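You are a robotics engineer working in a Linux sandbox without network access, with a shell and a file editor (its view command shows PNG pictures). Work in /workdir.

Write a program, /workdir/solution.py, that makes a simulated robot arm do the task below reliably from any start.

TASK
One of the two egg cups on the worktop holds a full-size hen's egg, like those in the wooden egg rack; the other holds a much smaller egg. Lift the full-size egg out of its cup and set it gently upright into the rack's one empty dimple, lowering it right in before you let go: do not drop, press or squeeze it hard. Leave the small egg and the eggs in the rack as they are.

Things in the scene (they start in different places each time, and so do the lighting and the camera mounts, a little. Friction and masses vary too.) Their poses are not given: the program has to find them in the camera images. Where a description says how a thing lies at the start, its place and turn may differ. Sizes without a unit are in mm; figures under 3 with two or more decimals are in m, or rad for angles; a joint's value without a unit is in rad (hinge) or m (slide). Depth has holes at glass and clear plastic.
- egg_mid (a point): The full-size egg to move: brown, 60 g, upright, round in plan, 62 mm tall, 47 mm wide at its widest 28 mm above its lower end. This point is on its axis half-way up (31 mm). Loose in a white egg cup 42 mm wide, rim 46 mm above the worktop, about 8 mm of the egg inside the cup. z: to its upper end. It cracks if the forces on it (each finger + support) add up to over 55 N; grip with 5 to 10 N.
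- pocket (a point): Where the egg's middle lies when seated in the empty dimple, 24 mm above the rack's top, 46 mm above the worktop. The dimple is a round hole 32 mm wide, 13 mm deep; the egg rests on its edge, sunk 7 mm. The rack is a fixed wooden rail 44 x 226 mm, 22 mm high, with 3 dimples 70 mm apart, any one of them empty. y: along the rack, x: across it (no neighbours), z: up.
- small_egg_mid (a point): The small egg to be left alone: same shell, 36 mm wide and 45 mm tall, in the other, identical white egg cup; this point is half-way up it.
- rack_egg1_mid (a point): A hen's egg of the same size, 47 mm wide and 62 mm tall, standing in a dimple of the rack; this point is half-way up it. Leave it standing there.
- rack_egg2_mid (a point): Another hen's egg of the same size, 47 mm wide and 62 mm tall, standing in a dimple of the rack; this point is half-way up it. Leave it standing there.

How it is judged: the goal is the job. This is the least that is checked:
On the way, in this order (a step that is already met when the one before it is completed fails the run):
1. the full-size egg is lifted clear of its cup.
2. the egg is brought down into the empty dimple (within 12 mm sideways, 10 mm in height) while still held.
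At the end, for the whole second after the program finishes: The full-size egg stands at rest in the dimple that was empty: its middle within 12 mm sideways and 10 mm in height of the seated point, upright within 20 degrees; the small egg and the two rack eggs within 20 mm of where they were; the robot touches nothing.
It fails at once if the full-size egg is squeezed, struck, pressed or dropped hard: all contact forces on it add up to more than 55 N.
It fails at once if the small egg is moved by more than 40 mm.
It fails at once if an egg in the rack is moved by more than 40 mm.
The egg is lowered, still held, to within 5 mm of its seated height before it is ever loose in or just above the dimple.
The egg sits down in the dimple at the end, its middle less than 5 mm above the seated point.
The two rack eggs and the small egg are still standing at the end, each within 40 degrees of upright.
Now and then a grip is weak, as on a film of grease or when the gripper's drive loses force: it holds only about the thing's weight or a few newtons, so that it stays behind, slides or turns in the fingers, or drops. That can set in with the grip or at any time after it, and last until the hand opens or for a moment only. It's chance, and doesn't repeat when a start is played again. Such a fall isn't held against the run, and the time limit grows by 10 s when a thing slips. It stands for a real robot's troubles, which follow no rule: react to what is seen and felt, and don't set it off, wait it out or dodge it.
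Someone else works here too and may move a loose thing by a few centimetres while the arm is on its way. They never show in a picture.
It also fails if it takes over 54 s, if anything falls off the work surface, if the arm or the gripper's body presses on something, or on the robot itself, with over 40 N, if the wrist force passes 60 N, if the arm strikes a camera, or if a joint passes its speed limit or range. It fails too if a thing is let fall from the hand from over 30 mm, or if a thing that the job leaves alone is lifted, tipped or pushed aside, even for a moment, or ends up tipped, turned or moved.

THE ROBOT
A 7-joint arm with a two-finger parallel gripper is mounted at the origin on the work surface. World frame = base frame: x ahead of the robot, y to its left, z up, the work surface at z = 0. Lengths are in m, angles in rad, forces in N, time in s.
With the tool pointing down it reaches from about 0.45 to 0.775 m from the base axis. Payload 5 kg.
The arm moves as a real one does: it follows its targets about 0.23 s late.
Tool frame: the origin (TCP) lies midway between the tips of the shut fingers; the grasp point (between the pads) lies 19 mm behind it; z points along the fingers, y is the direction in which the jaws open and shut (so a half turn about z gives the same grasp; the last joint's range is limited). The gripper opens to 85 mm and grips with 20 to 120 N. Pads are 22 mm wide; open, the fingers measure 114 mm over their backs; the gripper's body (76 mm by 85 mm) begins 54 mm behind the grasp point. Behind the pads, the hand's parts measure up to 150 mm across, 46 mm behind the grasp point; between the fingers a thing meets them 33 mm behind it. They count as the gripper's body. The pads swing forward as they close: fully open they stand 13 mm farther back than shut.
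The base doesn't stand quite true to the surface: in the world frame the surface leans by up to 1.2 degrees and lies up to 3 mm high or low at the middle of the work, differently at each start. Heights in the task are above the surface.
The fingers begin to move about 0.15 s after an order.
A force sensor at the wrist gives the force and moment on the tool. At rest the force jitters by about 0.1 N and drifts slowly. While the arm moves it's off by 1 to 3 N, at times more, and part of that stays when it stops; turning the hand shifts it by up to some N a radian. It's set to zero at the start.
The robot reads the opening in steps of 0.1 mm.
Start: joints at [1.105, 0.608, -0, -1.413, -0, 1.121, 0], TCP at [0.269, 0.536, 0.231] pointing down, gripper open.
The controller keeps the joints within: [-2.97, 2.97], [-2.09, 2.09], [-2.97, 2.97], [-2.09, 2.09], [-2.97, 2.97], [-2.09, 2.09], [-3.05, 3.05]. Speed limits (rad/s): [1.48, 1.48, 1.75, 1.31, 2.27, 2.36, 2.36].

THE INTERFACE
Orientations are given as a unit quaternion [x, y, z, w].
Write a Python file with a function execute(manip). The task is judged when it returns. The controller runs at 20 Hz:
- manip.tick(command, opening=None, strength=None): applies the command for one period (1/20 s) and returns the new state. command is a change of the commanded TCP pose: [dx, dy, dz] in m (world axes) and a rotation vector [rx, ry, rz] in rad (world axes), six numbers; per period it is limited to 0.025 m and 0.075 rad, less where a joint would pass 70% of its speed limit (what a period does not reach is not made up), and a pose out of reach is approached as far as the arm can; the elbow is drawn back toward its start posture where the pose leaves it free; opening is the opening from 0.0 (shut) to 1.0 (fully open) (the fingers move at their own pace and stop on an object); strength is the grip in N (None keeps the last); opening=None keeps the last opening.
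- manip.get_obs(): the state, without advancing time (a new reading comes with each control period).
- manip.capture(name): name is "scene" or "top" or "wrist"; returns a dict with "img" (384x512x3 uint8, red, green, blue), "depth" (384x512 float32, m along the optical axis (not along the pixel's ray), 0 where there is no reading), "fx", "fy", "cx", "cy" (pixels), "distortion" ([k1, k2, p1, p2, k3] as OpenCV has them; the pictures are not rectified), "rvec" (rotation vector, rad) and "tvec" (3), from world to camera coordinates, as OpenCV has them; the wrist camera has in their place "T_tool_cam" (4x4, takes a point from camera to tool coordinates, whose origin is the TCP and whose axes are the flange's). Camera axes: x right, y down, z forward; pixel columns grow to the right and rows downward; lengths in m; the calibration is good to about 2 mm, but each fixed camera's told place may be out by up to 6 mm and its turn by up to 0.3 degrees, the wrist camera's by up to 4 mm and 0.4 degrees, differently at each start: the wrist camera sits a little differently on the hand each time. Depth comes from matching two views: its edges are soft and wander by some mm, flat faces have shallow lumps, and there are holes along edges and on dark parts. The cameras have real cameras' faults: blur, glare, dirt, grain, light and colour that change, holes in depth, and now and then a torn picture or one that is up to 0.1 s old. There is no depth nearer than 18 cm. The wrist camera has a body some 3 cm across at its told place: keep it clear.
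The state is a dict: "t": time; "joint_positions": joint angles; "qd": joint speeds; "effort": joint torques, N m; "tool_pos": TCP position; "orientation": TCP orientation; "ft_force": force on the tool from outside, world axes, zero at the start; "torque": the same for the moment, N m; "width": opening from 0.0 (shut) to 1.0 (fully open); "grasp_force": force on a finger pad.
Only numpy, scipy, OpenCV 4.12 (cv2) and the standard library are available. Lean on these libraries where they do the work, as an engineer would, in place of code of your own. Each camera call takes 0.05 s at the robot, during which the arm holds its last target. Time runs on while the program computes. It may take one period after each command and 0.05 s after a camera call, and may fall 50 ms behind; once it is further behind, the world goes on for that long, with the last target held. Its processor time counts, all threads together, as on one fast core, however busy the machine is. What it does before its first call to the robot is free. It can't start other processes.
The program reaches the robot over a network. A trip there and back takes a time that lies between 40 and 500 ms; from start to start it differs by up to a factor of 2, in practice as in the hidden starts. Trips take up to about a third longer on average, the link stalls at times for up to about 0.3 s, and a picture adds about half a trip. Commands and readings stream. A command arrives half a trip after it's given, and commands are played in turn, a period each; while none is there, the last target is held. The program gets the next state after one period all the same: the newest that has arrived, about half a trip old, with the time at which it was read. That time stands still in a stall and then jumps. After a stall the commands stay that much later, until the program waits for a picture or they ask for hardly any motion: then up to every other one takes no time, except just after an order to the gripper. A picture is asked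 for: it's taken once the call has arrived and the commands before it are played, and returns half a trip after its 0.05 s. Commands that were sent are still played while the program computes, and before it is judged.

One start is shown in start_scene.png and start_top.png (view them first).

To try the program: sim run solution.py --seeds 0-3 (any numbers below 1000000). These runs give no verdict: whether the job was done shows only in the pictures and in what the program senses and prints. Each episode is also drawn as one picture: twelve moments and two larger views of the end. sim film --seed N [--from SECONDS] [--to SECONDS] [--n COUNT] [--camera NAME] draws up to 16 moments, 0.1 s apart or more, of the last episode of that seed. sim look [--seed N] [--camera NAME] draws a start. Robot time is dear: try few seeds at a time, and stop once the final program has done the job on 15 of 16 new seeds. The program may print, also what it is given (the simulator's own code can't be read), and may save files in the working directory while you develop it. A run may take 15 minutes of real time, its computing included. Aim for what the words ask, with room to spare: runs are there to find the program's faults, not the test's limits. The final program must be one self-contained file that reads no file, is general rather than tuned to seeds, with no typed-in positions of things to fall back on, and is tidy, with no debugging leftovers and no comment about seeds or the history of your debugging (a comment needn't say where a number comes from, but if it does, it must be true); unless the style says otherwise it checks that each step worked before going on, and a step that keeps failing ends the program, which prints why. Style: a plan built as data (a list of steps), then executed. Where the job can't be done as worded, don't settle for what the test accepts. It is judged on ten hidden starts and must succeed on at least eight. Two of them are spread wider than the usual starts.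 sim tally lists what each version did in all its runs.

View /workdir/start_scene.png

View /workdir/start_top.png

```bash
cd /workdir; ls -la; sim --help; sim run --help; sim look --help; sim film --help; nproc; python3 -V
```

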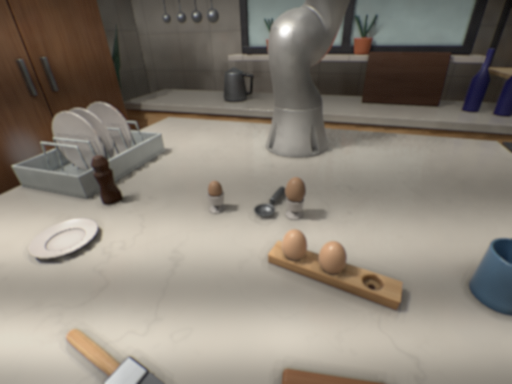

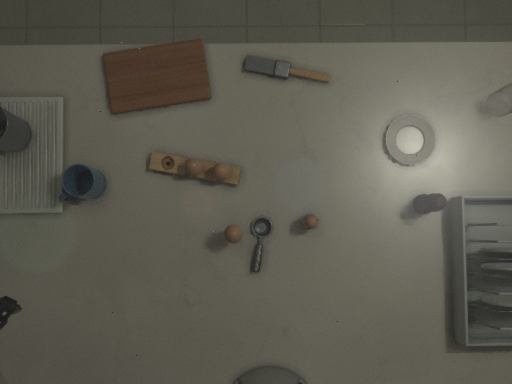

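```text
total 424
drwxr-xr-x  3 agent agent   4096 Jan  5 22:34 .
drwxr-xr-x 23 root  root    4096 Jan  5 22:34 ..
drwxr-xr-x  2 agent agent   4096 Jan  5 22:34 pics
-rw-r--r--  1 agent agent 201273 Jan  1  1970 start_scene.png
-rw-r--r--  1 agent agent 216561 Jan  1  1970 start_top.png
usage: sim [-h] {run,look,film,tally} ...

positional arguments:
  {run,look,film,tally}

options:
  -h, --help            show this help message and exit
usage: sim run [-h] [--seeds SEEDS] [--film] program

positional arguments:
  program

options:
  -h, --help     show this help message and exit
  --seeds SEEDS
  --film
usage: sim look [-h] [--seed SEED] [--camera CAMERA]

options:
  -h, --help       show this help message and exit
  --seed SEED
  --camera CAMERA
usage: sim film [-h] [--seed SEED] [--from START] [--to STOP] [--n N]
                [--camera CAMERA]

options:
  -h, --help       show this help message and exit
  --seed SEED
  --from START
  --to STOP
  --n N
  --camera CAMERA
4
Python 3.13.15
```

```bash
cd /workdir; mkdir -p data; cat > probe.py <<'E'
import numpy as np, pickle, time, os
from scipy.spatial.transform import Rotation as R
def execute(m):
    out={}
    s=m.get_obs(); print(s)
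    for n in ['top','scene','wrist']:
        c=m.capture(n); c['obs']=m.get_obs(); out[n]=c
        print(n,{k:v for k,v in c.items() if k not in('img','depth','obs')},c['obs']['t'])
    p=np.array(s['tool_pos']); log=[]
    for j,g in enumerate([[0.5,0.05,0.28],[0.62,0.05,0.28]]):
        g=np.array(g); N=50 if j==0 else 20
        u=np.linspace(0,1,N+1); u=3*u**2-2*u**3
        for d in np.diff(u):
            s=m.tick(np.r_[(g-p)*d,0,0,0]); log.append(s)
        for i in range(20):
            s=m.tick(np.zeros(6)); log.append(s)
        p=g
        c=m.capture('wrist'); c['obs']=m.get_obs(); out['w%d'%j]=c
    for i in range(30):
        s=m.tick(np.zeros(6),0.0,5); log.append(s)
        print(round(s['t'],2),s['width'],s['grasp_force'])
    out['log']=log
    pickle.dump(out,open('data/p_%d.pkl'%int(abs(out['top']['tvec'][0])*1e6),'wb'))
E
sim run probe.py --seeds 0; ls data pics; for s in 1 2 3 4 5 6; do sim look --seed $s --camera top; done
```

```text
seed 0: ran (9.33 s)
  peaks (forces smoothed over 0.04 s; joint_speed as a share of its limit): {'wrist_N': 0.89, 'joint_speed': 0.42}
  printed:
    {'t': 0.0, 'joint_positions': array([ 1.10499438e+00,  6.07797029e-01,  1.10058964e-05, -1.41319730e+00,
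           -1.28181291e-07,  1.12058470e+00,  1.08642394e-05]), 'qd': array([-0.00275041, -0.0019712 , -0.00190796, -0.00074897,  0.00122228,
            0.00449915,  0.00052859]), 'effort': array([-3.72214205e-01, -5.86068719e+01, -6.64326396e-01,  2.37615973e+01,
           -6.60720320e-01,  3.00038455e-02,  4.26085880e-02]), 'tool_pos': array([0.26947537, 0.53607428, 0.23132385]), 'orientation': array([ 8.51217081e-01,  5.24813759e-01,  4.18012815e-06, -6.20132517e-06]), 'ft_force': array([0., 0., 0.]), 'torque': array([-0.00144246, -0.00093304, -0.00216969]), 'grasp_force': 0.0, 'width': 0.9994145199063231}
    top {'fx': 486.72, 'fy': 486.72, 'cx': 260.4066666666667, 'cy': 207.5, 'distortion': array([-0.0055,  0.    ,  0.    ,  0.    ,  0.    ]), 'rvec': array([ 2.1924208 , -2.16908896,  0.06069838]), 'tvec': array([0.00544278, 0.53945585, 1.21427854])} 0.15
    scene {'fx': 267.8857142857143, 'fy': 267.8857142857143, 'cx': 258.92857142857144, 'cy': 191.5, 'distortion': array([-0.0212,  0.    ,  0.    ,  0.    ,  0.    ]), 'rvec': array([ 1.35536071,  1.92013094, -1.02799251]), 'tvec': array([ 0.16548445, -0.19423656,  1.01747768])} 0.3333
    wrist {'fx': 345.672, 'fy': 345.29600000000005, 'cx': 257.892, 'cy': 190.948, 'distortion': array([-5.504e-02,  6.295e-02, -9.800e-04,  9.000e-05, -2.065e-02]), 'T_tool_cam': array([[ 2.86966417e-04, -9.48002129e-01, -3.18263854e-01,
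             8.32569011e-02],
           [ 9.99999912e-01,  1.74578788e-04,  3.81649775e-04,
             4.92128566e-03],
           [-3.06242682e-04, -3.18263935e-01,  9.48002096e-01,
            -1.43545596e-01],
           [ 0.00000000e+00,  0.00000000e+00,  0.00000000e+00,
             1.00000000e+00]])} 0.5167
    6.48 0.9994145199063231 0.0
    6.53 0.9994145199063231 0.0
    6.58 0.9994145199063231 0.0
    6.63 0.9994145199063231 0.0
    6.68 0.9941451990632317 0.0
    6.72 0.9344262295081966 0.0
    6.78 0.857142857142857 0.0
    6.83 0.7763466042154566 0.0
    6.88 0.6920374707259952 0.0
    6.92 0.604215456674473 0.0
    6.98 0.4988290398126463 0.0
    7.03 0.4074941451990632 0.0
    7.08 0.3302107728337236 0.0
    7.12 0.23711943793911003 0.0
    7.17 0.14402810304449645 0.0
    7.22 0.054449648711943785 0.0
    7.28 0.0017564402810304447 0.0
    7.33 0.0 0.0
    7.38 0.0 0.0
    7.43 0.0 0.0
    7.47 0.0 0.0
    7.53 0.0 0.0
    7.58 0.0 0.0
    7.63 0.0 0.0
    7.68 0.0 0.0
    7.73 0.0 0.0
    7.78 0.0 0.0
    7.83 0.0 0.0
    7.88 0.0 0.0
    7.93 0.0 0.0
seed 0 drawn, picture: /workdir/pics/film_1_0.png
1 run
data:
p_5442.pkl

pics:
film_1_0.png
picture: /workdir/pics/look_1.png
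picture: /workdir/pics/look_2.png
picture: /workdir/pics/look_3.png
picture: /workdir/pics/look_4.png
picture: /workdir/pics/look_5.png
picture: /workdir/pics/look_6.png
```

```bash
cd /workdir; cat > v.py <<'E'
import pickle,cv2,numpy as np
o=pickle.load(open('data/p_5442.pkl','rb'))
rows=[]
for n in ['top','scene','w0','w1']:
    c=o[n]; d=c['depth']; lo,hi=np.percentile(d[d>0],[1,80 if n!='w0' and n!='w1' else 99])
    v=cv2.applyColorMap((np.clip((d-lo)/(hi-lo),0,1)*255).astype('u1'),cv2.COLORMAP_JET); v[d==0]=0
    rows.append(np.hstack([c['img'][...,::-1],v]))
cv2.imwrite('a.png',np.vstack(rows))
ims=[cv2.imread(f'pics/look_{i}.png') for i in range(1,7)]
print(ims[0].shape)
cv2.imwrite('b.png',np.vstack([np.hstack(ims[:3]),np.hstack(ims[3:])]))
for s in o['log'][::3]: print(round(s['t'],2),s['tool_pos'].round(4),s['ft_force'].round(2))
E
python3 v.py
```

View /workdir/a.png

View /workdir/b.png

View /workdir/pics/film_1_0.png

```text
(384, 512, 3)
0.57 [0.2695 0.5361 0.2313] [ 0.    0.03 -0.08]
0.72 [0.2695 0.536  0.2313] [-0.17  0.13 -0.13]
0.88 [0.2705 0.5337 0.2315] [-0.36  0.65 -0.16]
1.02 [0.2742 0.5262 0.2323] [ 0.03  0.94 -0.3 ]
1.18 [0.2822 0.5099 0.234 ] [-0.36  0.4  -0.1 ]
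1.32 [0.2934 0.487  0.2364] [-1.09  0.86 -0.34]
1.48 [0.3078 0.4578 0.2394] [-0.34  0.86  0.08]
1.62 [0.3247 0.4233 0.243 ] [-0.1   1.31  0.74]
1.77 [0.3434 0.3848 0.2468] [-0.57  1.28 -0.53]
1.92 [0.3622 0.3459 0.2507] [0.71 0.26 0.29]
2.08 [0.3837 0.3008 0.2551] [-0.2   0.07 -0.28]
2.23 [0.4041 0.258  0.2594] [-0.69 -0.32  0.28]
2.37 [0.4227 0.2184 0.2633] [-0.54 -0.04 -0.47]
2.52 [0.4423 0.1766 0.2674] [-0.93 -0.48 -0.05]
2.67 [0.4591 0.1405 0.271 ] [ 0.39 -0.   -0.4 ]
2.82 [0.4728 0.1107 0.274 ] [ 0.32 -0.14 -0.03]
2.98 [0.4851 0.0837 0.2767] [ 0.49 -0.61  0.02]
3.12 [0.4932 0.0656 0.2785] [ 0.31 -0.6  -0.29]
3.27 [0.4975 0.0558 0.2794] [ 0.22 -0.39  0.27]
3.42 [0.4991 0.0521 0.2798] [-0.39 -0.14  0.04]
3.58 [0.4997 0.0506 0.2799] [-0.33  0.16 -0.15]
3.73 [0.4999 0.0502 0.28  ] [-0.48  0.16 -0.21]
3.88 [0.5    0.0501 0.28  ] [-0.25  0.13 -0.21]
4.02 [0.5  0.05 0.28] [-0.43  0.28 -0.17]
4.37 [0.5  0.05 0.28] [-0.37  0.28 -0.22]
4.52 [0.5015 0.05   0.28  ] [-0.84  0.11 -0.24]
4.67 [0.5104 0.05   0.2801] [-1.04 -0.34 -0.22]
4.83 [0.5271 0.05   0.2803] [-0.5   0.07 -0.62]
4.97 [0.5492 0.0501 0.2804] [-0.3  -0.41 -0.17]
5.12 [0.5736 0.0501 0.2805] [-1.04 -0.09 -0.68]
5.28 [0.5955 0.0501 0.2804] [ 0.52 -0.52 -0.3 ]
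5.42 [0.6096 0.0501 0.2802] [ 0.44  0.31 -0.59]
5.58 [0.6166 0.05   0.28  ] [ 0.13  0.1  -0.02]
5.72 [0.6188 0.05   0.28  ] [ 0.14 -0.16 -0.15]
5.88 [0.6196 0.05   0.28  ] [-0.01  0.04 -0.03]
6.02 [0.6199 0.05   0.28  ] [-0.1   0.19 -0.12]
6.17 [0.62 0.05 0.28] [-0.09  0.14 -0.14]
6.53 [0.62 0.05 0.28] [-0.06  0.1  -0.12]
6.68 [0.62 0.05 0.28] [ 0.19  0.11 -0.28]
6.83 [0.62 0.05 0.28] [-0.    0.2  -0.14]
6.98 [0.62 0.05 0.28] [-0.11  0.21 -0.14]
7.12 [0.62 0.05 0.28] [-0.12  0.06 -0.22]
7.28 [0.62 0.05 0.28] [-0.04  0.23 -0.28]
7.43 [0.62 0.05 0.28] [-0.06  0.17 -0.16]
7.58 [0.62 0.05 0.28] [-0.07  0.21 -0.18]
7.73 [0.62 0.05 0.28] [-0.04  0.23 -0.09]
7.88 [0.62 0.05 0.28] [-0.08  0.05 -0.15]
```

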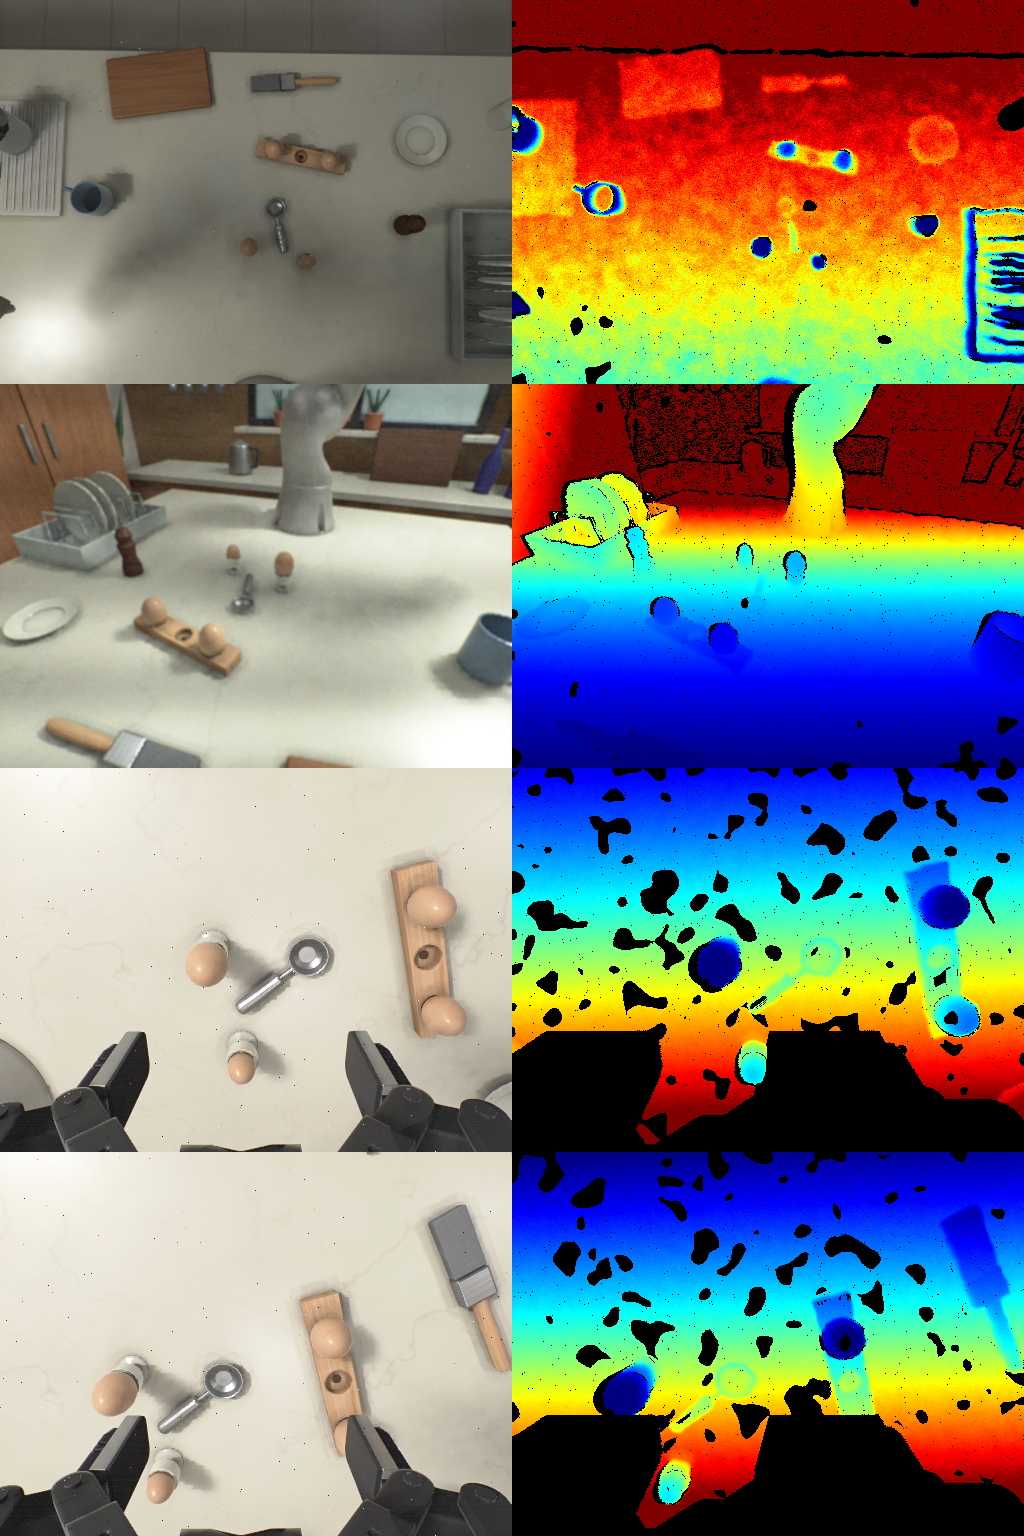

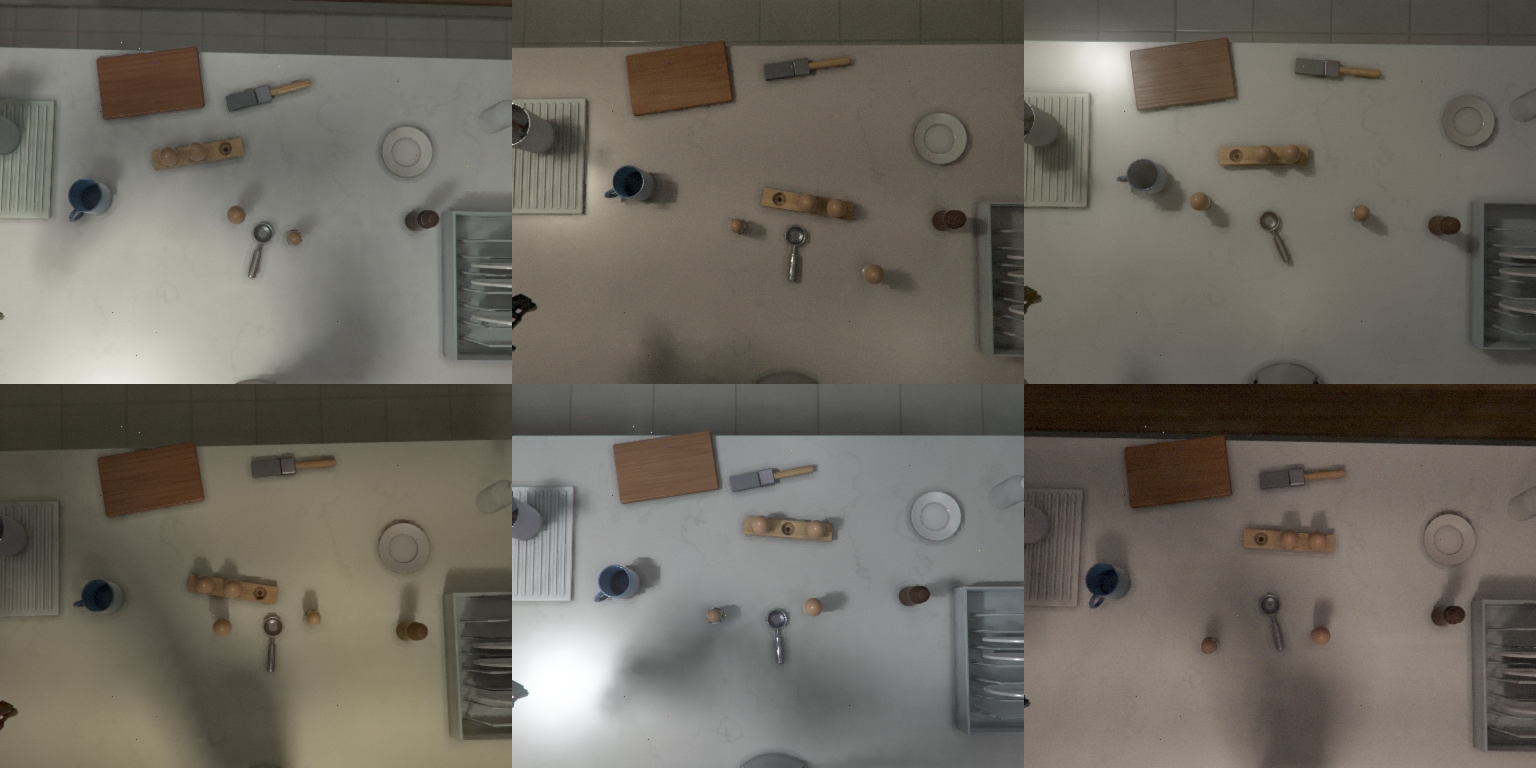

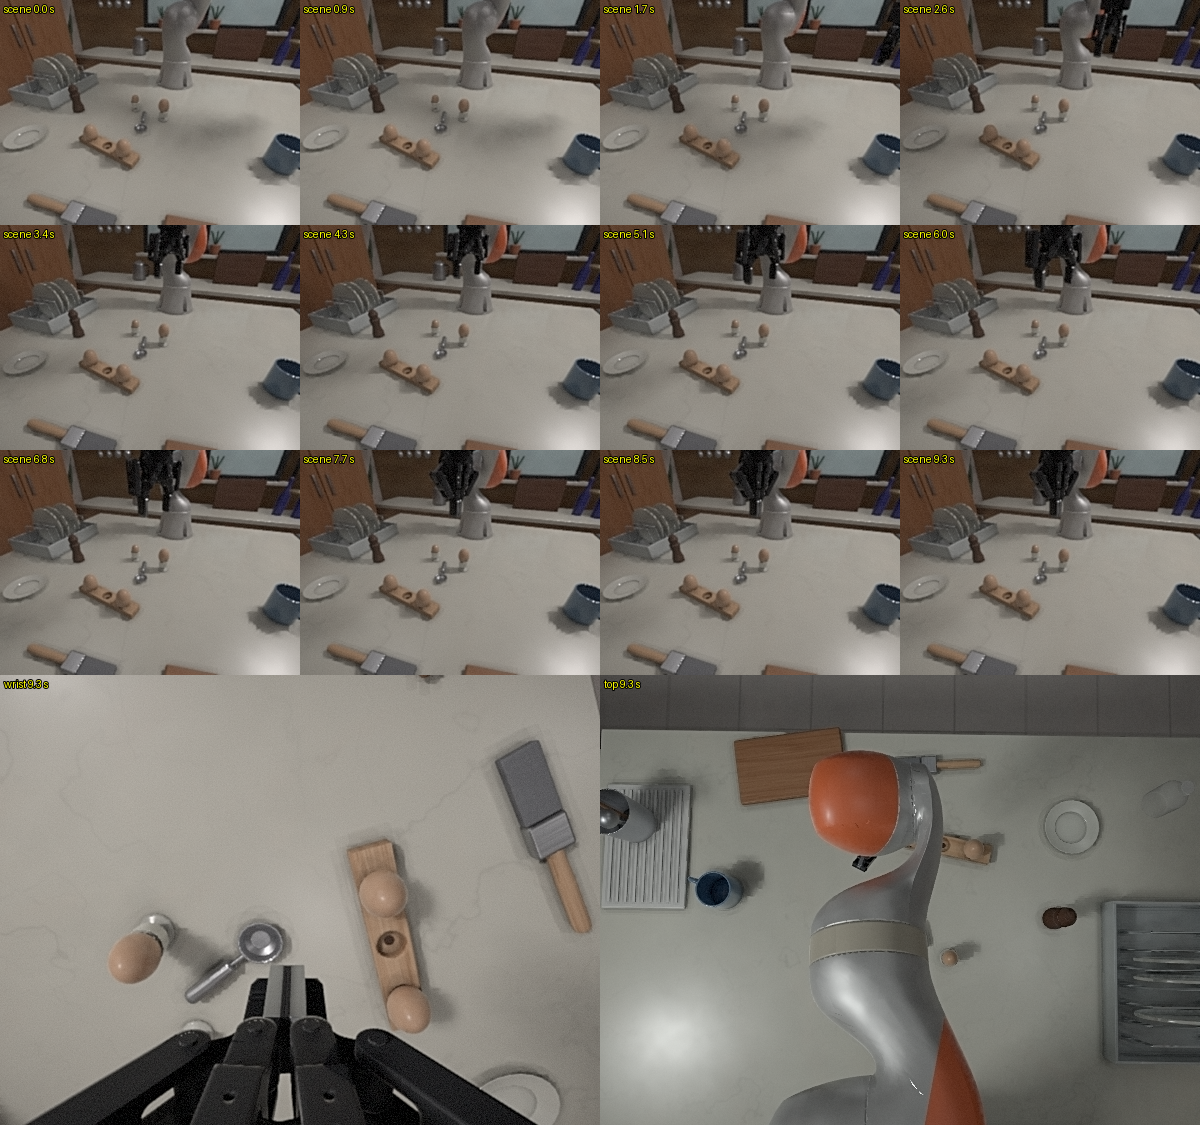

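```bash
cd /workdir; cat > v.py <<'E'
import pickle,cv2,numpy as np
from scipy.spatial.transform import Rotation as R
from scipy.optimize import least_squares
o=pickle.load(open('data/p_5442.pkl','rb'))
def cloud(c):
    K=np.array([[c['fx'],0,c['cx']],[0,c['fy'],c['cy']],[0,0,1]])
    uv=np.stack(np.meshgrid(np.arange(512.),np.arange(384.)),-1)
    r=cv2.undistortPoints(uv.reshape(-1,1,2),K,c['distortion']).reshape(384,512,2)
    P=np.dstack([r,np.ones((384,512))])*c['depth'][...,None]
    if 'rvec' in c:
        Rm=R.from_rotvec(c['rvec']).as_matrix(); return (P-c['tvec'])@Rm
    T=c['T_tool_cam']; Rt=R.from_quat(c['obs']['orientation']).as_matrix()
    return (P@T[:3,:3].T+T[:3,3])@Rt.T+c['obs']['tool_pos']
def sd(P,c,s):
    q=(P-c)/s; a=np.where(q[:,2]>0,.034,.028); r=np.hypot(q[:,0],q[:,1])
    k0=np.hypot(r/.0235,q[:,2]/a);k1=np.hypot(r/.0235**2,q[:,2]/a**2); return s*k0*(k0-1)/k1
import matplotlib; matplotlib.use('Agg'); import matplotlib.pyplot as plt
f,ax=plt.subplots(4,4,figsize=(14,14))
for j,n in enumerate(['top','scene','w0','w1']):
    c=o[n];P=cloud(c);ok=(c['depth']>0)&(P[...,0]>.3)&(P[...,0]<.85)&(abs(P[...,1])<.3)
    Q=P[ok&(abs(P[...,2])<.025)];A=np.c_[Q[:,:2]-[.55,0],np.ones(len(Q))];w=np.ones(len(Q),bool)
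    for t in(.01,.005,.003,.003):
        pl=np.linalg.lstsq(A[w],Q[w,2],rcond=None)[0];w=abs(A@pl-Q[:,2])<t
    print(n,pl,(A@pl-Q[:,2])[w].std())
    H=P[...,2]-(P[...,:2]-[.55,0])@pl[:2]-pl[2]
    N,L,st,_=cv2.connectedComponentsWithStats((ok&(H>.045)&(H<.13)).astype('u1'));k=0
    for i in range(1,N):
        if st[i,4]<40: continue
        Q=P[L==i];h=H[L==i];top=np.percentile(h,98);Q=Q[h>top-.035]
        r=least_squares(lambda x:sd(Q,x[:3],x[3]),np.r_[Q.mean(0)-[0,0,.02],1],loss='cauchy',f_scale=.001)
        x=r.x;print('  ',len(Q),top.round(4),x.round(4),'h',(x[2]-(x[:2]-[.55,0])@pl[:2]-pl[2]).round(4),np.median(abs(r.fun)).round(5),np.median(c['img'][L==i],0),np.median(c['img'][ok],0))
        if k<4:
            ax[j,k].plot(np.hypot(*(Q-x[:3])[:,:2].T),Q[:,2]-x[2],'.',ms=2);t=np.linspace(0,1.57);ax[j,k].plot(.0235*np.cos(t),.034*np.sin(t));ax[j,k].axis('equal');k+=1
plt.savefig('a.png',dpi=80)
E
python3 v.py
```

View /workdir/a.png

```text
Traceback (most recent call last):
  File "/workdir/v.py", line 17, in <module>
    import matplotlib; matplotlib.use('Agg'); import matplotlib.pyplot as plt
    ^^^^^^^^^^^^^^^^^
ModuleNotFoundError: No module named 'matplotlib'
```

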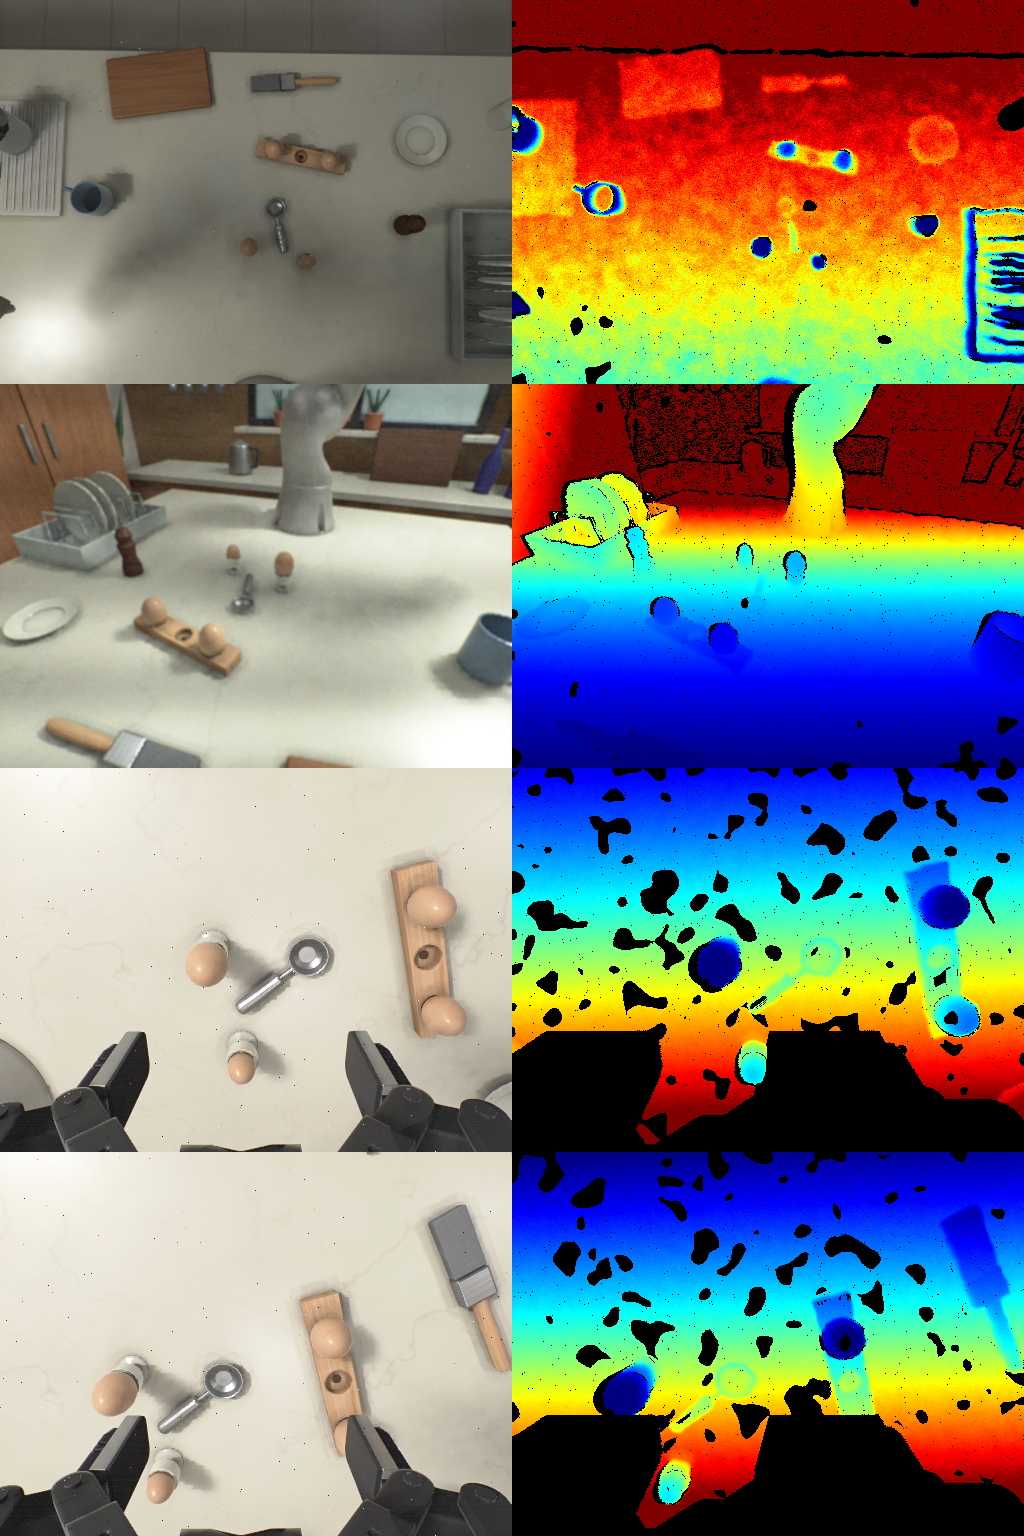

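```bash
cd /workdir; python3 - <<'E'
s=open('v.py').read()
s=s.replace("import matplotlib; matplotlib.use('Agg'); import matplotlib.pyplot as plt\nf,ax=plt.subplots(4,4,figsize=(14,14))","im=np.full((1200,1200,3),255,'u1')")
s=s[:s.index("            ax[j,k]")]+"""            t=np.linspace(0,1.57,200)
            for rr,zz,col in[(np.hypot(*(Q-x[:3])[:,:2].T)/x[3],(Q[:,2]-x[2])/x[3],(0,0,0)),(.0235*np.cos(t),.034*np.sin(t),(0,0,255))]:
                for a,b in zip(rr,zz): cv2.circle(im,(int(k*300+a*6500+10),int(j*300+260-b*6500)),1 if col[2]==0 else 0,col,-1)
            k+=1
cv2.imwrite('a.png',im)
"""
open('v.py','w').write(s)
E
python3 v.py
```

View /workdir/a.png

```text
top [-0.00279339  0.0099917   0.00226491] 0.0016363108440165372
   223 0.0765 [ 0.6825 -0.0227  0.0473  0.8513] h 0.0457 0.00112 [121.  97.  74.] [117. 115. 103.]
   243 0.0735 [ 0.6573 -0.162   0.0408  0.9408] h 0.0405 0.00147 [113.  91.  70.] [117. 115. 103.]
   216 0.1033 [0.4426 0.0362 0.078  0.7948] h 0.0751 0.00085 [88. 72. 56.] [117. 115. 103.]
   104 0.0818 [ 0.4052 -0.1011  0.0603  0.5388] h 0.0586 0.00095 [84. 68. 52.] [117. 115. 103.]
scene [-0.00225888  0.01492988  0.0057035 ] 0.0011212117962030202
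   165 0.078 [ 0.4073 -0.1077  0.0577  0.7074] h 0.0532 0.00106 [129. 113.  89.] [190. 192. 172.]
   284 0.0968 [0.441  0.0338 0.0738 0.9158] h 0.0674 0.00086 [127. 104.  81.] [190. 192. 172.]
   423 0.0764 [ 0.6586 -0.1622  0.049   0.9092] h 0.0459 0.00069 [161. 134. 105.] [190. 192. 172.]
   558 0.0769 [ 0.6851 -0.0247  0.05    0.9367] h 0.0449 0.00054 [169.  140.5 108.5] [190. 192. 172.]
w0 [-0.00701081  0.01197391  0.00485672] 0.00091278592970793
   1486 0.0764 [ 0.6819 -0.021   0.0476  0.9614] h 0.0439 0.00045 [215. 172. 137.] [226. 222. 204.]
   1418 0.1001 [0.438  0.0373 0.074  0.9522] h 0.0679 0.00046 [204. 166. 135.] [226. 222. 204.]
   1057 0.0761 [ 0.6565 -0.1582  0.0453  0.9664] h 0.043 0.0006 [206. 164. 132.] [226. 222. 204.]
   732 0.0781 [ 0.4046 -0.1054  0.0577  0.7486] h 0.0531 0.00061 [200. 166. 135.] [226. 222. 204.]
w1 [-0.00686257  0.01244583  0.00582553] 0.0009123926354206572
   1115 0.0761 [ 0.6824 -0.0217  0.0477  0.9715] h 0.043 0.00047 [213. 172. 137.] [227. 222. 205.]
   1429 0.0998 [0.4377 0.0369 0.0732 0.9952] h 0.0662 0.00057 [185. 152. 124.] [227. 222. 205.]
   741 0.0787 [ 0.4041 -0.1051  0.0584  0.751 ] h 0.0529 0.00065 [191. 156. 128.] [227. 222. 205.]
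```

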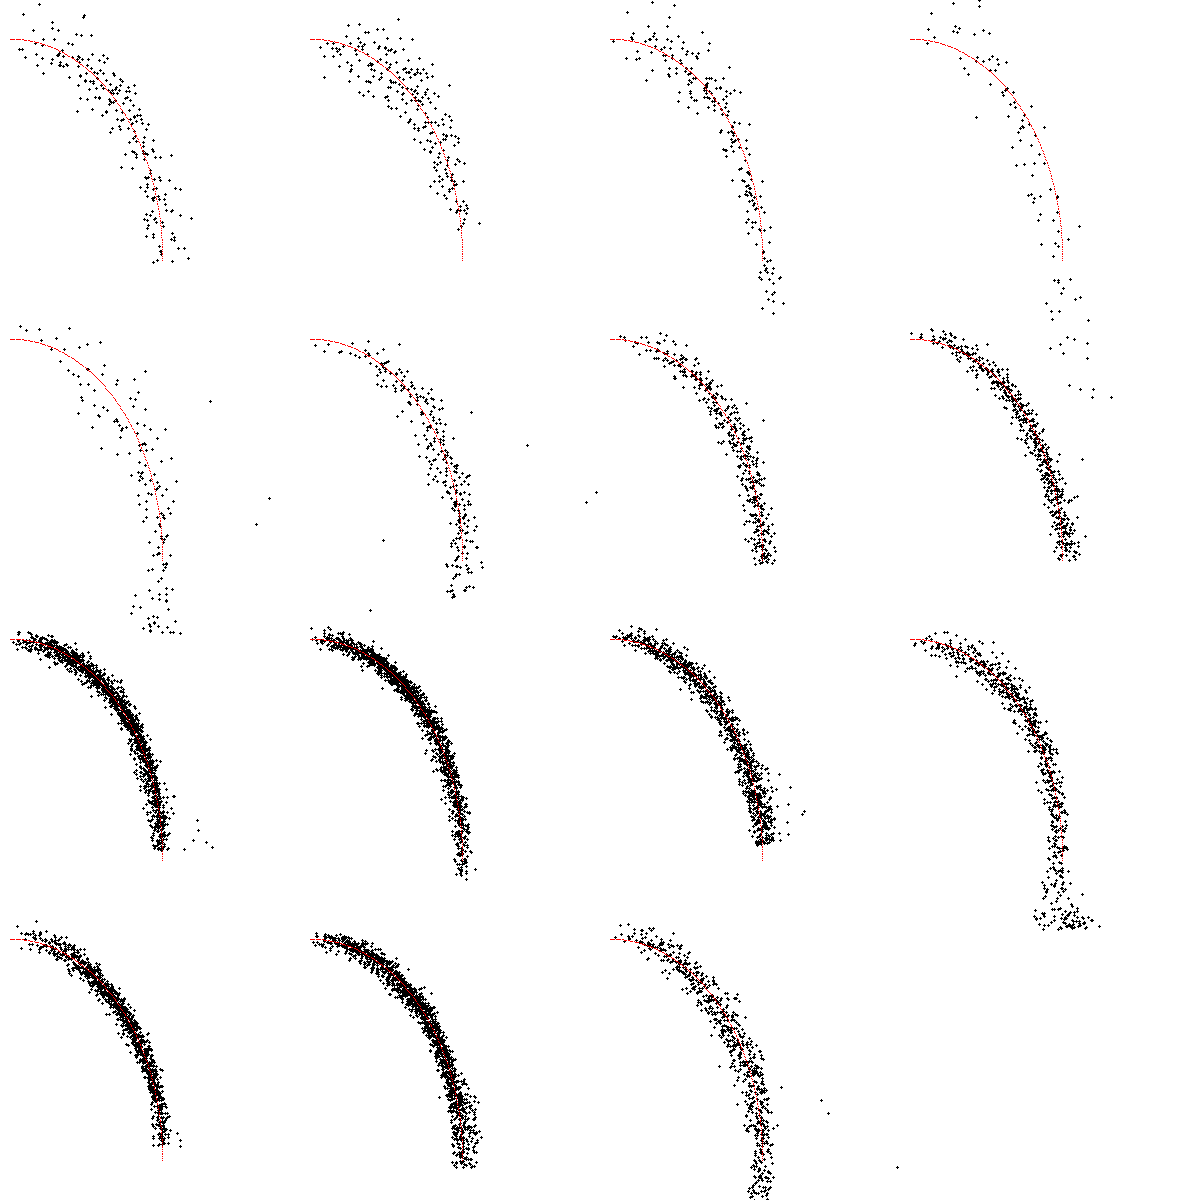

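```bash
cd /workdir; cat > probe.py <<'E'
import numpy as np, pickle, time, os
from scipy.spatial.transform import Rotation as R
def execute(m):
    out={}; log=[]
    s=m.get_obs(); st=dict(p=np.array(s['tool_pos']),r=R.from_quat(s['orientation']))
    def ori(yaw,tilt=0): return R.from_euler('z',yaw)*R.from_euler('x',np.pi)*R.from_euler('y',tilt)
    def tick(c=np.zeros(6),o=None,f=None,pr=False):
        s=m.tick(c,o,f); log.append(s)
        if pr: print(round(s['t'],2),o and round(o*85,2),round(s['width']*85,2),round(s['grasp_force'],2),s['ft_force'].round(2),round(s['tool_pos'][2],4))
        return s
    def go(g,r,N,pr=False,w=12):
        g=np.array(g);u=np.linspace(0,1,N+1); u=3*u**2-2*u**3; rv=(r*st['r'].inv()).as_rotvec()
        for d in np.diff(u): tick(np.r_[(g-st['p'])*d,rv*d],pr=pr)
        for i in range(w): s=tick(pr=pr)
        st.update(p=g,r=r); print('err',(s['tool_pos']-g).round(4),s['joint_positions'].round(2))
    def cap(n,cam='wrist'):
        c=m.capture(cam); c['obs']=m.get_obs(); out[n]=c
    e=np.array([.438,.037,0])
    go(e+[0,0,.17],ori(np.pi),60);cap('a0')
    go(e+[0,0,.17],ori(np.pi/2),36);cap('a1')
    go(e+[0,0,.17],ori(0),36);cap('a2')
    go(e+[0,0,.17],ori(np.pi/2,.35),36);cap('a3')
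    go(e+[0,0,.17],ori(np.pi/2,-.35),36);cap('a4')
    go(e+[0,0,.13],ori(np.pi/2),20);cap('a5')
    go(e+[0,0,.060],ori(np.pi/2),25);cap('g0')
    w=54
    for i in range(12): tick(o=w/85,f=20)
    while w>35:
        w-=.2; s=tick(o=w/85,pr=True)
        if s['grasp_force']>5: break
    for i in range(15): tick(o=w/85,pr=True)
    cap('g1')
    go(e+[0,0,.11],ori(np.pi/2),20,True,8);cap('g2');cap('s2','scene')
    go(e+[0,0,.063],ori(np.pi/2),20)
    go(e+[0,0,.0585],ori(np.pi/2),25,True,8);cap('g3')
    for i in range(10): tick(o=.7,pr=True)
    go(e+[0,0,.17],ori(np.pi/2),20);cap('a6')
    out['log']=log
    pickle.dump(out,open('data/q.pkl','wb'))
E
sim run probe.py --seeds 0
python3 - <<'E'
import pickle,cv2,numpy as np
o=pickle.load(open('data/q.pkl','rb'))
ims=[]
for n in ['a0','a1','a5','g0','g1','g2','s2','g3','a6']:
    c=o[n];im=c['img'][...,::-1].copy()
    if 'T_tool_cam' in c:
        T=np.linalg.inv(c['T_tool_cam']);K=np.array([[c['fx'],0,c['cx']],[0,c['fy'],c['cy']],[0,0,1]])
        P=np.array([[x,y,z] for x in(-.011,.011) for y in(-.0425,.0425) for z in(-.013,-.05)])
        for u in cv2.projectPoints(P@T[:3,:3].T+T[:3,3],np.zeros(3),np.zeros(3),K,c['distortion'])[0][:,0]: cv2.circle(im,tuple(np.round(u).astype(int)),1,(0,0,255),-1)
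    ims.append(im)
cv2.imwrite('a.png',np.vstack([np.hstack(ims[i:i+3]) for i in(0,3,6)]))
E
```

View /workdir/a.png

```text
seed 0: ran (30.82 s)
  peaks (forces smoothed over 0.04 s; joint_speed as a share of its limit): {'wrist_N': 33.68, 'joint_speed': 0.68}
  printed:
    err [-0.0001  0.0003  0.    ] [-0.05  0.38  0.17 -1.97 -0.09  0.79 -2.98]
    err [-0. -0. -0.] [ 0.22  0.38 -0.16 -1.97  0.08  0.79 -1.56]
    err [ 0. -0. -0.] [ 0.41  0.4  -0.39 -1.97  0.21  0.81 -0.1 ]
    err [-0. -0. -0.] [-0.24  0.42  0.11 -1.98  0.41  0.84 -1.98]
    err [-0.  0. -0.] [ 0.43  0.45 -0.15 -1.93 -0.35  0.9  -1.03]
    err [-0.     -0.      0.0001] [ 0.09  0.45  0.   -2.   -0.01  0.69 -1.47]
    err [-0.     -0.      0.0003] [ 0.08  0.6   0.   -2.01 -0.01  0.52 -1.47]
    18.68 53.8 54.05 0.0 [-1.87  0.14 -0.05] 0.06
    18.73 53.6 54.05 0.0 [-1.77  0.22 -0.04] 0.06
    18.78 53.4 54.05 0.0 [-1.84  0.17 -0.09] 0.06
    18.83 53.2 54.05 0.0 [-1.88  0.16 -0.04] 0.06
    18.88 53.0 54.05 0.0 [-1.88  0.06 -0.17] 0.06
    18.93 52.8 53.75 0.0 [-1.88  0.09 -0.11] 0.06
    18.98 52.6 53.45 0.0 [-1.77  0.08 -0.14] 0.06
    19.03 52.4 53.3 0.0 [-1.84  0.06 -0.2 ] 0.06
    19.07 52.2 53.15 0.0 [-1.78 -0.03 -0.12] 0.06
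    19.13 52.0 52.85 0.0 [-1.73  0.09 -0.11] 0.06
    19.18 51.8 52.7 0.0 [-1.86  0.01 -0.03] 0.06
    19.23 51.6 52.55 0.0 [-1.81  0.21  0.02] 0.06
    19.28 51.4 52.25 0.0 [-1.9   0.09 -0.1 ] 0.06
    19.33 51.2 52.1 0.0 [-1.9   0.13 -0.27] 0.06
    19.38 51.0 51.96 0.0 [-1.88  0.11 -0.16] 0.06
    19.43 50.8 51.66 0.0 [-1.81  0.15 -0.03] 0.06
    19.48 50.6 51.51 0.0 [-1.83  0.17 -0.32] 0.06
    19.52 50.4 51.36 0.0 [-1.73  0.01 -0.12] 0.06
    19.58 50.2 51.06 0.0 [-1.76  0.12 -0.18] 0.06
    19.63 50.0 50.91 0.0 [-1.72  0.19 -0.13] 0.06
    19.68 49.8 50.76 0.0 [-1.8   0.14 -0.1 ] 0.06
    19.73 49.6 50.61 0.0 [-1.8   0.11 -0.09] 0.06
    19.78 49.4 50.46 0.0 [-1.66  0.18 -0.06] 0.06
    19.82 49.2 50.16 0.0 [-1.86  0.13 -0.12] 0.06
    19.88 49.0 50.01 0.0 [-1.87  0.09 -0.08] 0.06
    19.93 48.8 49.87 0.0 [-1.74  0.09 -0.11] 0.06
    19.98 48.6 49.57 0.0 [-1.8   0.03 -0.14] 0.06
    20.03 48.4 49.42 0.0 [-1.75  0.07 -0.13] 0.06
    20.08 48.2 49.27 0.0 [-1.89  0.14 -0.08] 0.06
    20.13 48.0 48.97 0.0 [-1.85  0.13 -0.07] 0.06
    20.18 47.8 48.82 0.04 [-1.68  0.11 -0.05] 0.06
    20.23 47.6 48.67 0.17 [-1.44  0.02  0.07] 0.06
    20.28 47.4 48.37 0.17 [-1.55  0.01  0.15] 0.06
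    20.32 47.2 48.22 0.16 [-1.38  0.13  0.08] 0.06
    20.38 47.0 48.07 0.17 [-1.45  0.09  0.14] 0.06
    20.43 46.8 47.78 0.17 [-1.38  0.01  0.13] 0.06
    20.48 46.6 47.63 0.17 [-1.44  0.1   0.06] 0.06
    20.53 46.4 47.48 0.17 [-1.34  0.13  0.14] 0.06
    20.58 46.2 47.18 0.17 [-1.44  0.13  0.12] 0.06
    20.62 46.0 47.03 0.16 [-1.43  0.2   0.03] 0.06
    20.68 45.8 46.88 0.17 [-1.36 -0.01  0.21] 0.06
    20.73 45.6 46.58 0.56 [-1.5   0.22  0.28] 0.06
    20.78 45.4 46.43 1.98 [-1.51  0.06  0.61] 0.06
    20.82 45.2 46.28 3.87 [-1.56 -0.01  1.07] 0.06
    20.88 45.0 46.13 6.12 [-1.51  0.    1.31] 0.06
    20.93 45.0 45.98 8.64 [-1.61  0.15  1.53] 0.06
    20.98 45.0 45.83 11.38 [-1.63  0.04  1.93] 0.06
    21.03 45.0 45.69 14.25 [-1.62  0.11  2.14] 0.06
    21.07 45.0 45.54 17.21 [-1.62  0.1   2.46] 0.06
    21.12 45.0 45.39 20.03 [-1.79  0.05  2.79] 0.06
    21.18 45.0 45.39 20.03 [-1.82  0.06  2.85] 0.06
    21.23 45.0 45.39 20.03 [-1.65  0.1   2.77] 0.06
    21.27 45.0 45.39 20.03 [-1.7   0.16  2.83] 0.06
    21.32 45.0 45.39 20.04 [-1.64  0.01  2.69] 0.06
    21.38 45.0 45.39 20.04 [-1.74  0.13  2.7 ] 0.06
    21.43 45.0 45.39 20.04 [-1.75  0.03  2.68] 0.06
    21.48 45.0 45.39 20.04 [-1.74  0.14  2.84] 0.06
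    21.52 45.0 45.39 20.04 [-1.68  0.19  2.77] 0.06
    21.58 45.0 45.39 20.04 [-1.76  0.1   2.71] 0.06
    21.63 45.0 45.39 20.04 [-1.71  0.01  2.72] 0.06
    21.88 None 45.39 20.04 [-1.75  0.    2.59] 0.06
    21.93 None 45.39 20.04 [-1.76  0.14  2.77] 0.06
    21.97 None 45.39 20.04 [-1.67  0.1   2.7 ] 0.06
    22.02 None 45.39 20.25 [-1.67  0.14  1.3 ] 0.0601
    22.07 None 45.39 20.35 [-1.57  0.05 -0.13] 0.0603
    22.12 None 45.39 20.36 [-1.75 -0.06 -0.96] 0.0607
    22.18 None 45.39 20.36 [-1.77  0.06 -1.08] 0.0615
    22.22 None 45.39 20.36 [-1.7   0.07 -1.04] 0.0625
    22.27 None 45.39 20.36 [-1.95  0.12 -0.96] 0.0643
    22.32 None 45.39 20.37 [-1.46  0.34 -1.12] 0.0663
    22.37 None 45.39 20.37 [-1.79  0.85 -0.91] 0.0682
    22.43 None 45.39 20.37 [-1.59  0.34 -0.78] 0.0713
    22.48 None 45.39 20.37 [-1.82 -0.03 -0.98] 0.0743
    22.52 None 45.39 20.37 [-1.65  0.29 -0.83] 0.0774
    22.57 None 45.39 20.37 [-1.86  0.02 -0.43] 0.0802
    22.62 None 45.39 20.37 [-2.51 -0.15 -0.43] 0.0836
    22.67 None 45.39 20.37 [-1.7  -0.05 -0.44] 0.087
    22.72 None 45.39 20.37 [-1.62 -0.07 -0.57] 0.0904
    22.77 None 45.39 20.37 [-1.76 -0.15 -0.49] 0.0942
    22.82 None 45.39 20.37 [-1.5   0.76 -0.6 ] 0.0972
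    22.88 None 45.39 20.37 [-1.42  0.73 -0.47] 0.0999
    22.93 None 45.39 20.37 [-1.94  0.33  0.05] 0.1023
    22.97 None 45.39 20.37 [-2.21 -0.16 -0.43] 0.104
    23.02 None 45.39 20.37 [-2.12 -0.02 -0.29] 0.1059
    23.07 None 45.39 20.37 [-2.07 -0.16  0.14] 0.1069
    23.12 None 45.39 20.37 [-1.8   0.02 -0.37] 0.1078
    23.18 None 45.39 20.37 [-2.02  0.12 -0.69] 0.1086
    23.22 None 45.39 20.37 [-1.88  0.19 -0.6 ] 0.1089
    err [ 0.     -0.     -0.0011] [ 0.09  0.5   0.   -2.   -0.    0.64 -1.47]
    err [-0.     -0.      0.0008] [ 0.09  0.6   0.   -2.01 -0.    0.53 -1.47]
    25.27 None 45.39 20.37 [-1.72 -0.17 -0.83] 0.0635
    25.31 None 45.39 20.37 [-1.73  0.05 -0.57] 0.0634
    25.37 None 45.39 20.37 [-1.81  0.1  -0.61] 0.0632
    25.42 None 45.39 20.37 [-1.64  0.17 -0.62] 0.0632
    25.47 None 45.39 20.37 [-1.64  0.12 -0.58] 0.0631
    25.51 None 45.39 20.37 [-1.64 -0.03 -0.52] 0.0631
    25.57 None 45.39 20.37 [-1.65 -0.04 -0.7 ] 0.063
    25.61 None 45.39 20.37 [-1.61  0.01 -0.56] 0.0629
    25.67 None 45.39 20.37 [-1.71  0.03 -0.48] 0.0628
    25.72 None 45.39 20.37 [-1.9   0.2  -0.47] 0.0627
    25.76 None 45.39 20.37 [-1.7   0.15 -0.28] 0.0626
    25.82 None 45.39 20.37 [-1.88  0.03 -0.37] 0.0624
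    25.87 None 45.39 20.37 [-1.76  0.04 -0.4 ] 0.0623
    25.92 None 45.39 20.37 [-1.71  0.12 -0.55] 0.0621
    25.97 None 45.39 20.37 [-1.81 -0.01 -0.17] 0.0618
    26.02 None 45.39 20.37 [-1.77 -0.01 -0.24] 0.0616
    26.07 None 45.39 20.37 [-1.75 -0.04  0.02] 0.0614
    26.12 None 45.39 20.37 [-1.61 -0.08 -0.26] 0.0611
    26.16 None 45.39 20.37 [-1.56 -0.2  -0.67] 0.0609
    26.21 None 45.39 20.37 [-1.76 -0.17 -0.47] 0.0607
    26.27 None 45.39 20.37 [-1.56 -0.06  0.02] 0.0604
    26.31 None 45.39 20.41 [-1.46 -0.12  1.59] 0.0602
    26.36 None 45.39 20.61 [-1.88 -0.27  4.9 ] 0.06
    26.42 None 45.39 20.91 [-2.52 -0.31  9.37] 0.0598
    26.46 None 45.39 21.15 [-3.18 -0.26 12.92] 0.0596
    26.52 None 45.39 21.49 [-4.04 -0.23 17.43] 0.0595
    26.56 None 45.39 21.69 [-4.46 -0.2  20.32] 0.0594
    26.61 None 45.39 21.94 [-5.07 -0.53 23.81] 0.0593
    26.67 None 45.39 22.17 [-5.65 -0.46 26.58] 0.0592
    26.71 None 45.39 22.29 [-6.   -0.57 28.17] 0.0591
    26.77 None 45.39 22.4 [-6.3  -0.72 29.8 ] 0.0591
    26.81 None 45.39 22.46 [-6.5  -0.73 30.55] 0.0591
    26.86 None 45.39 22.52 [-6.71 -0.64 31.4 ] 0.059
    err [0.0003 0.     0.0005] [ 0.09  0.61 -0.   -2.01 -0.    0.52 -1.47]
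    27.23 59.5 45.39 22.64 [-7.08 -0.64 33.09] 0.059
    27.28 59.5 45.39 22.64 [-7.06 -0.68 33.12] 0.059
    27.33 59.5 45.39 22.65 [-7.03 -0.67 33.16] 0.059
    27.38 59.5 45.39 22.65 [-7.08 -0.65 33.28] 0.059
    27.43 59.5 45.39 22.65 [-6.96 -0.62 33.22] 0.059
    27.48 59.5 52.4 0.0 [-2.21 -0.04 -0.1 ] 0.0587
    27.53 59.5 58.82 0.0 [-1.83 -0.03  0.11] 0.0585
    27.57 59.5 59.42 0.0 [-1.89  0.01  0.04] 0.0585
    27.62 59.5 59.57 0.0 [-1.82 -0.07  0.03] 0.0585
    27.68 59.5 59.57 0.0 [-1.89 -0.03  0.02] 0.0585
    err [ 0.0001 -0.     -0.0025] [ 0.09  0.38 -0.   -1.98 -0.    0.78 -1.47]
seed 0 drawn, picture: /workdir/pics/film_2_0.png
1 run
```

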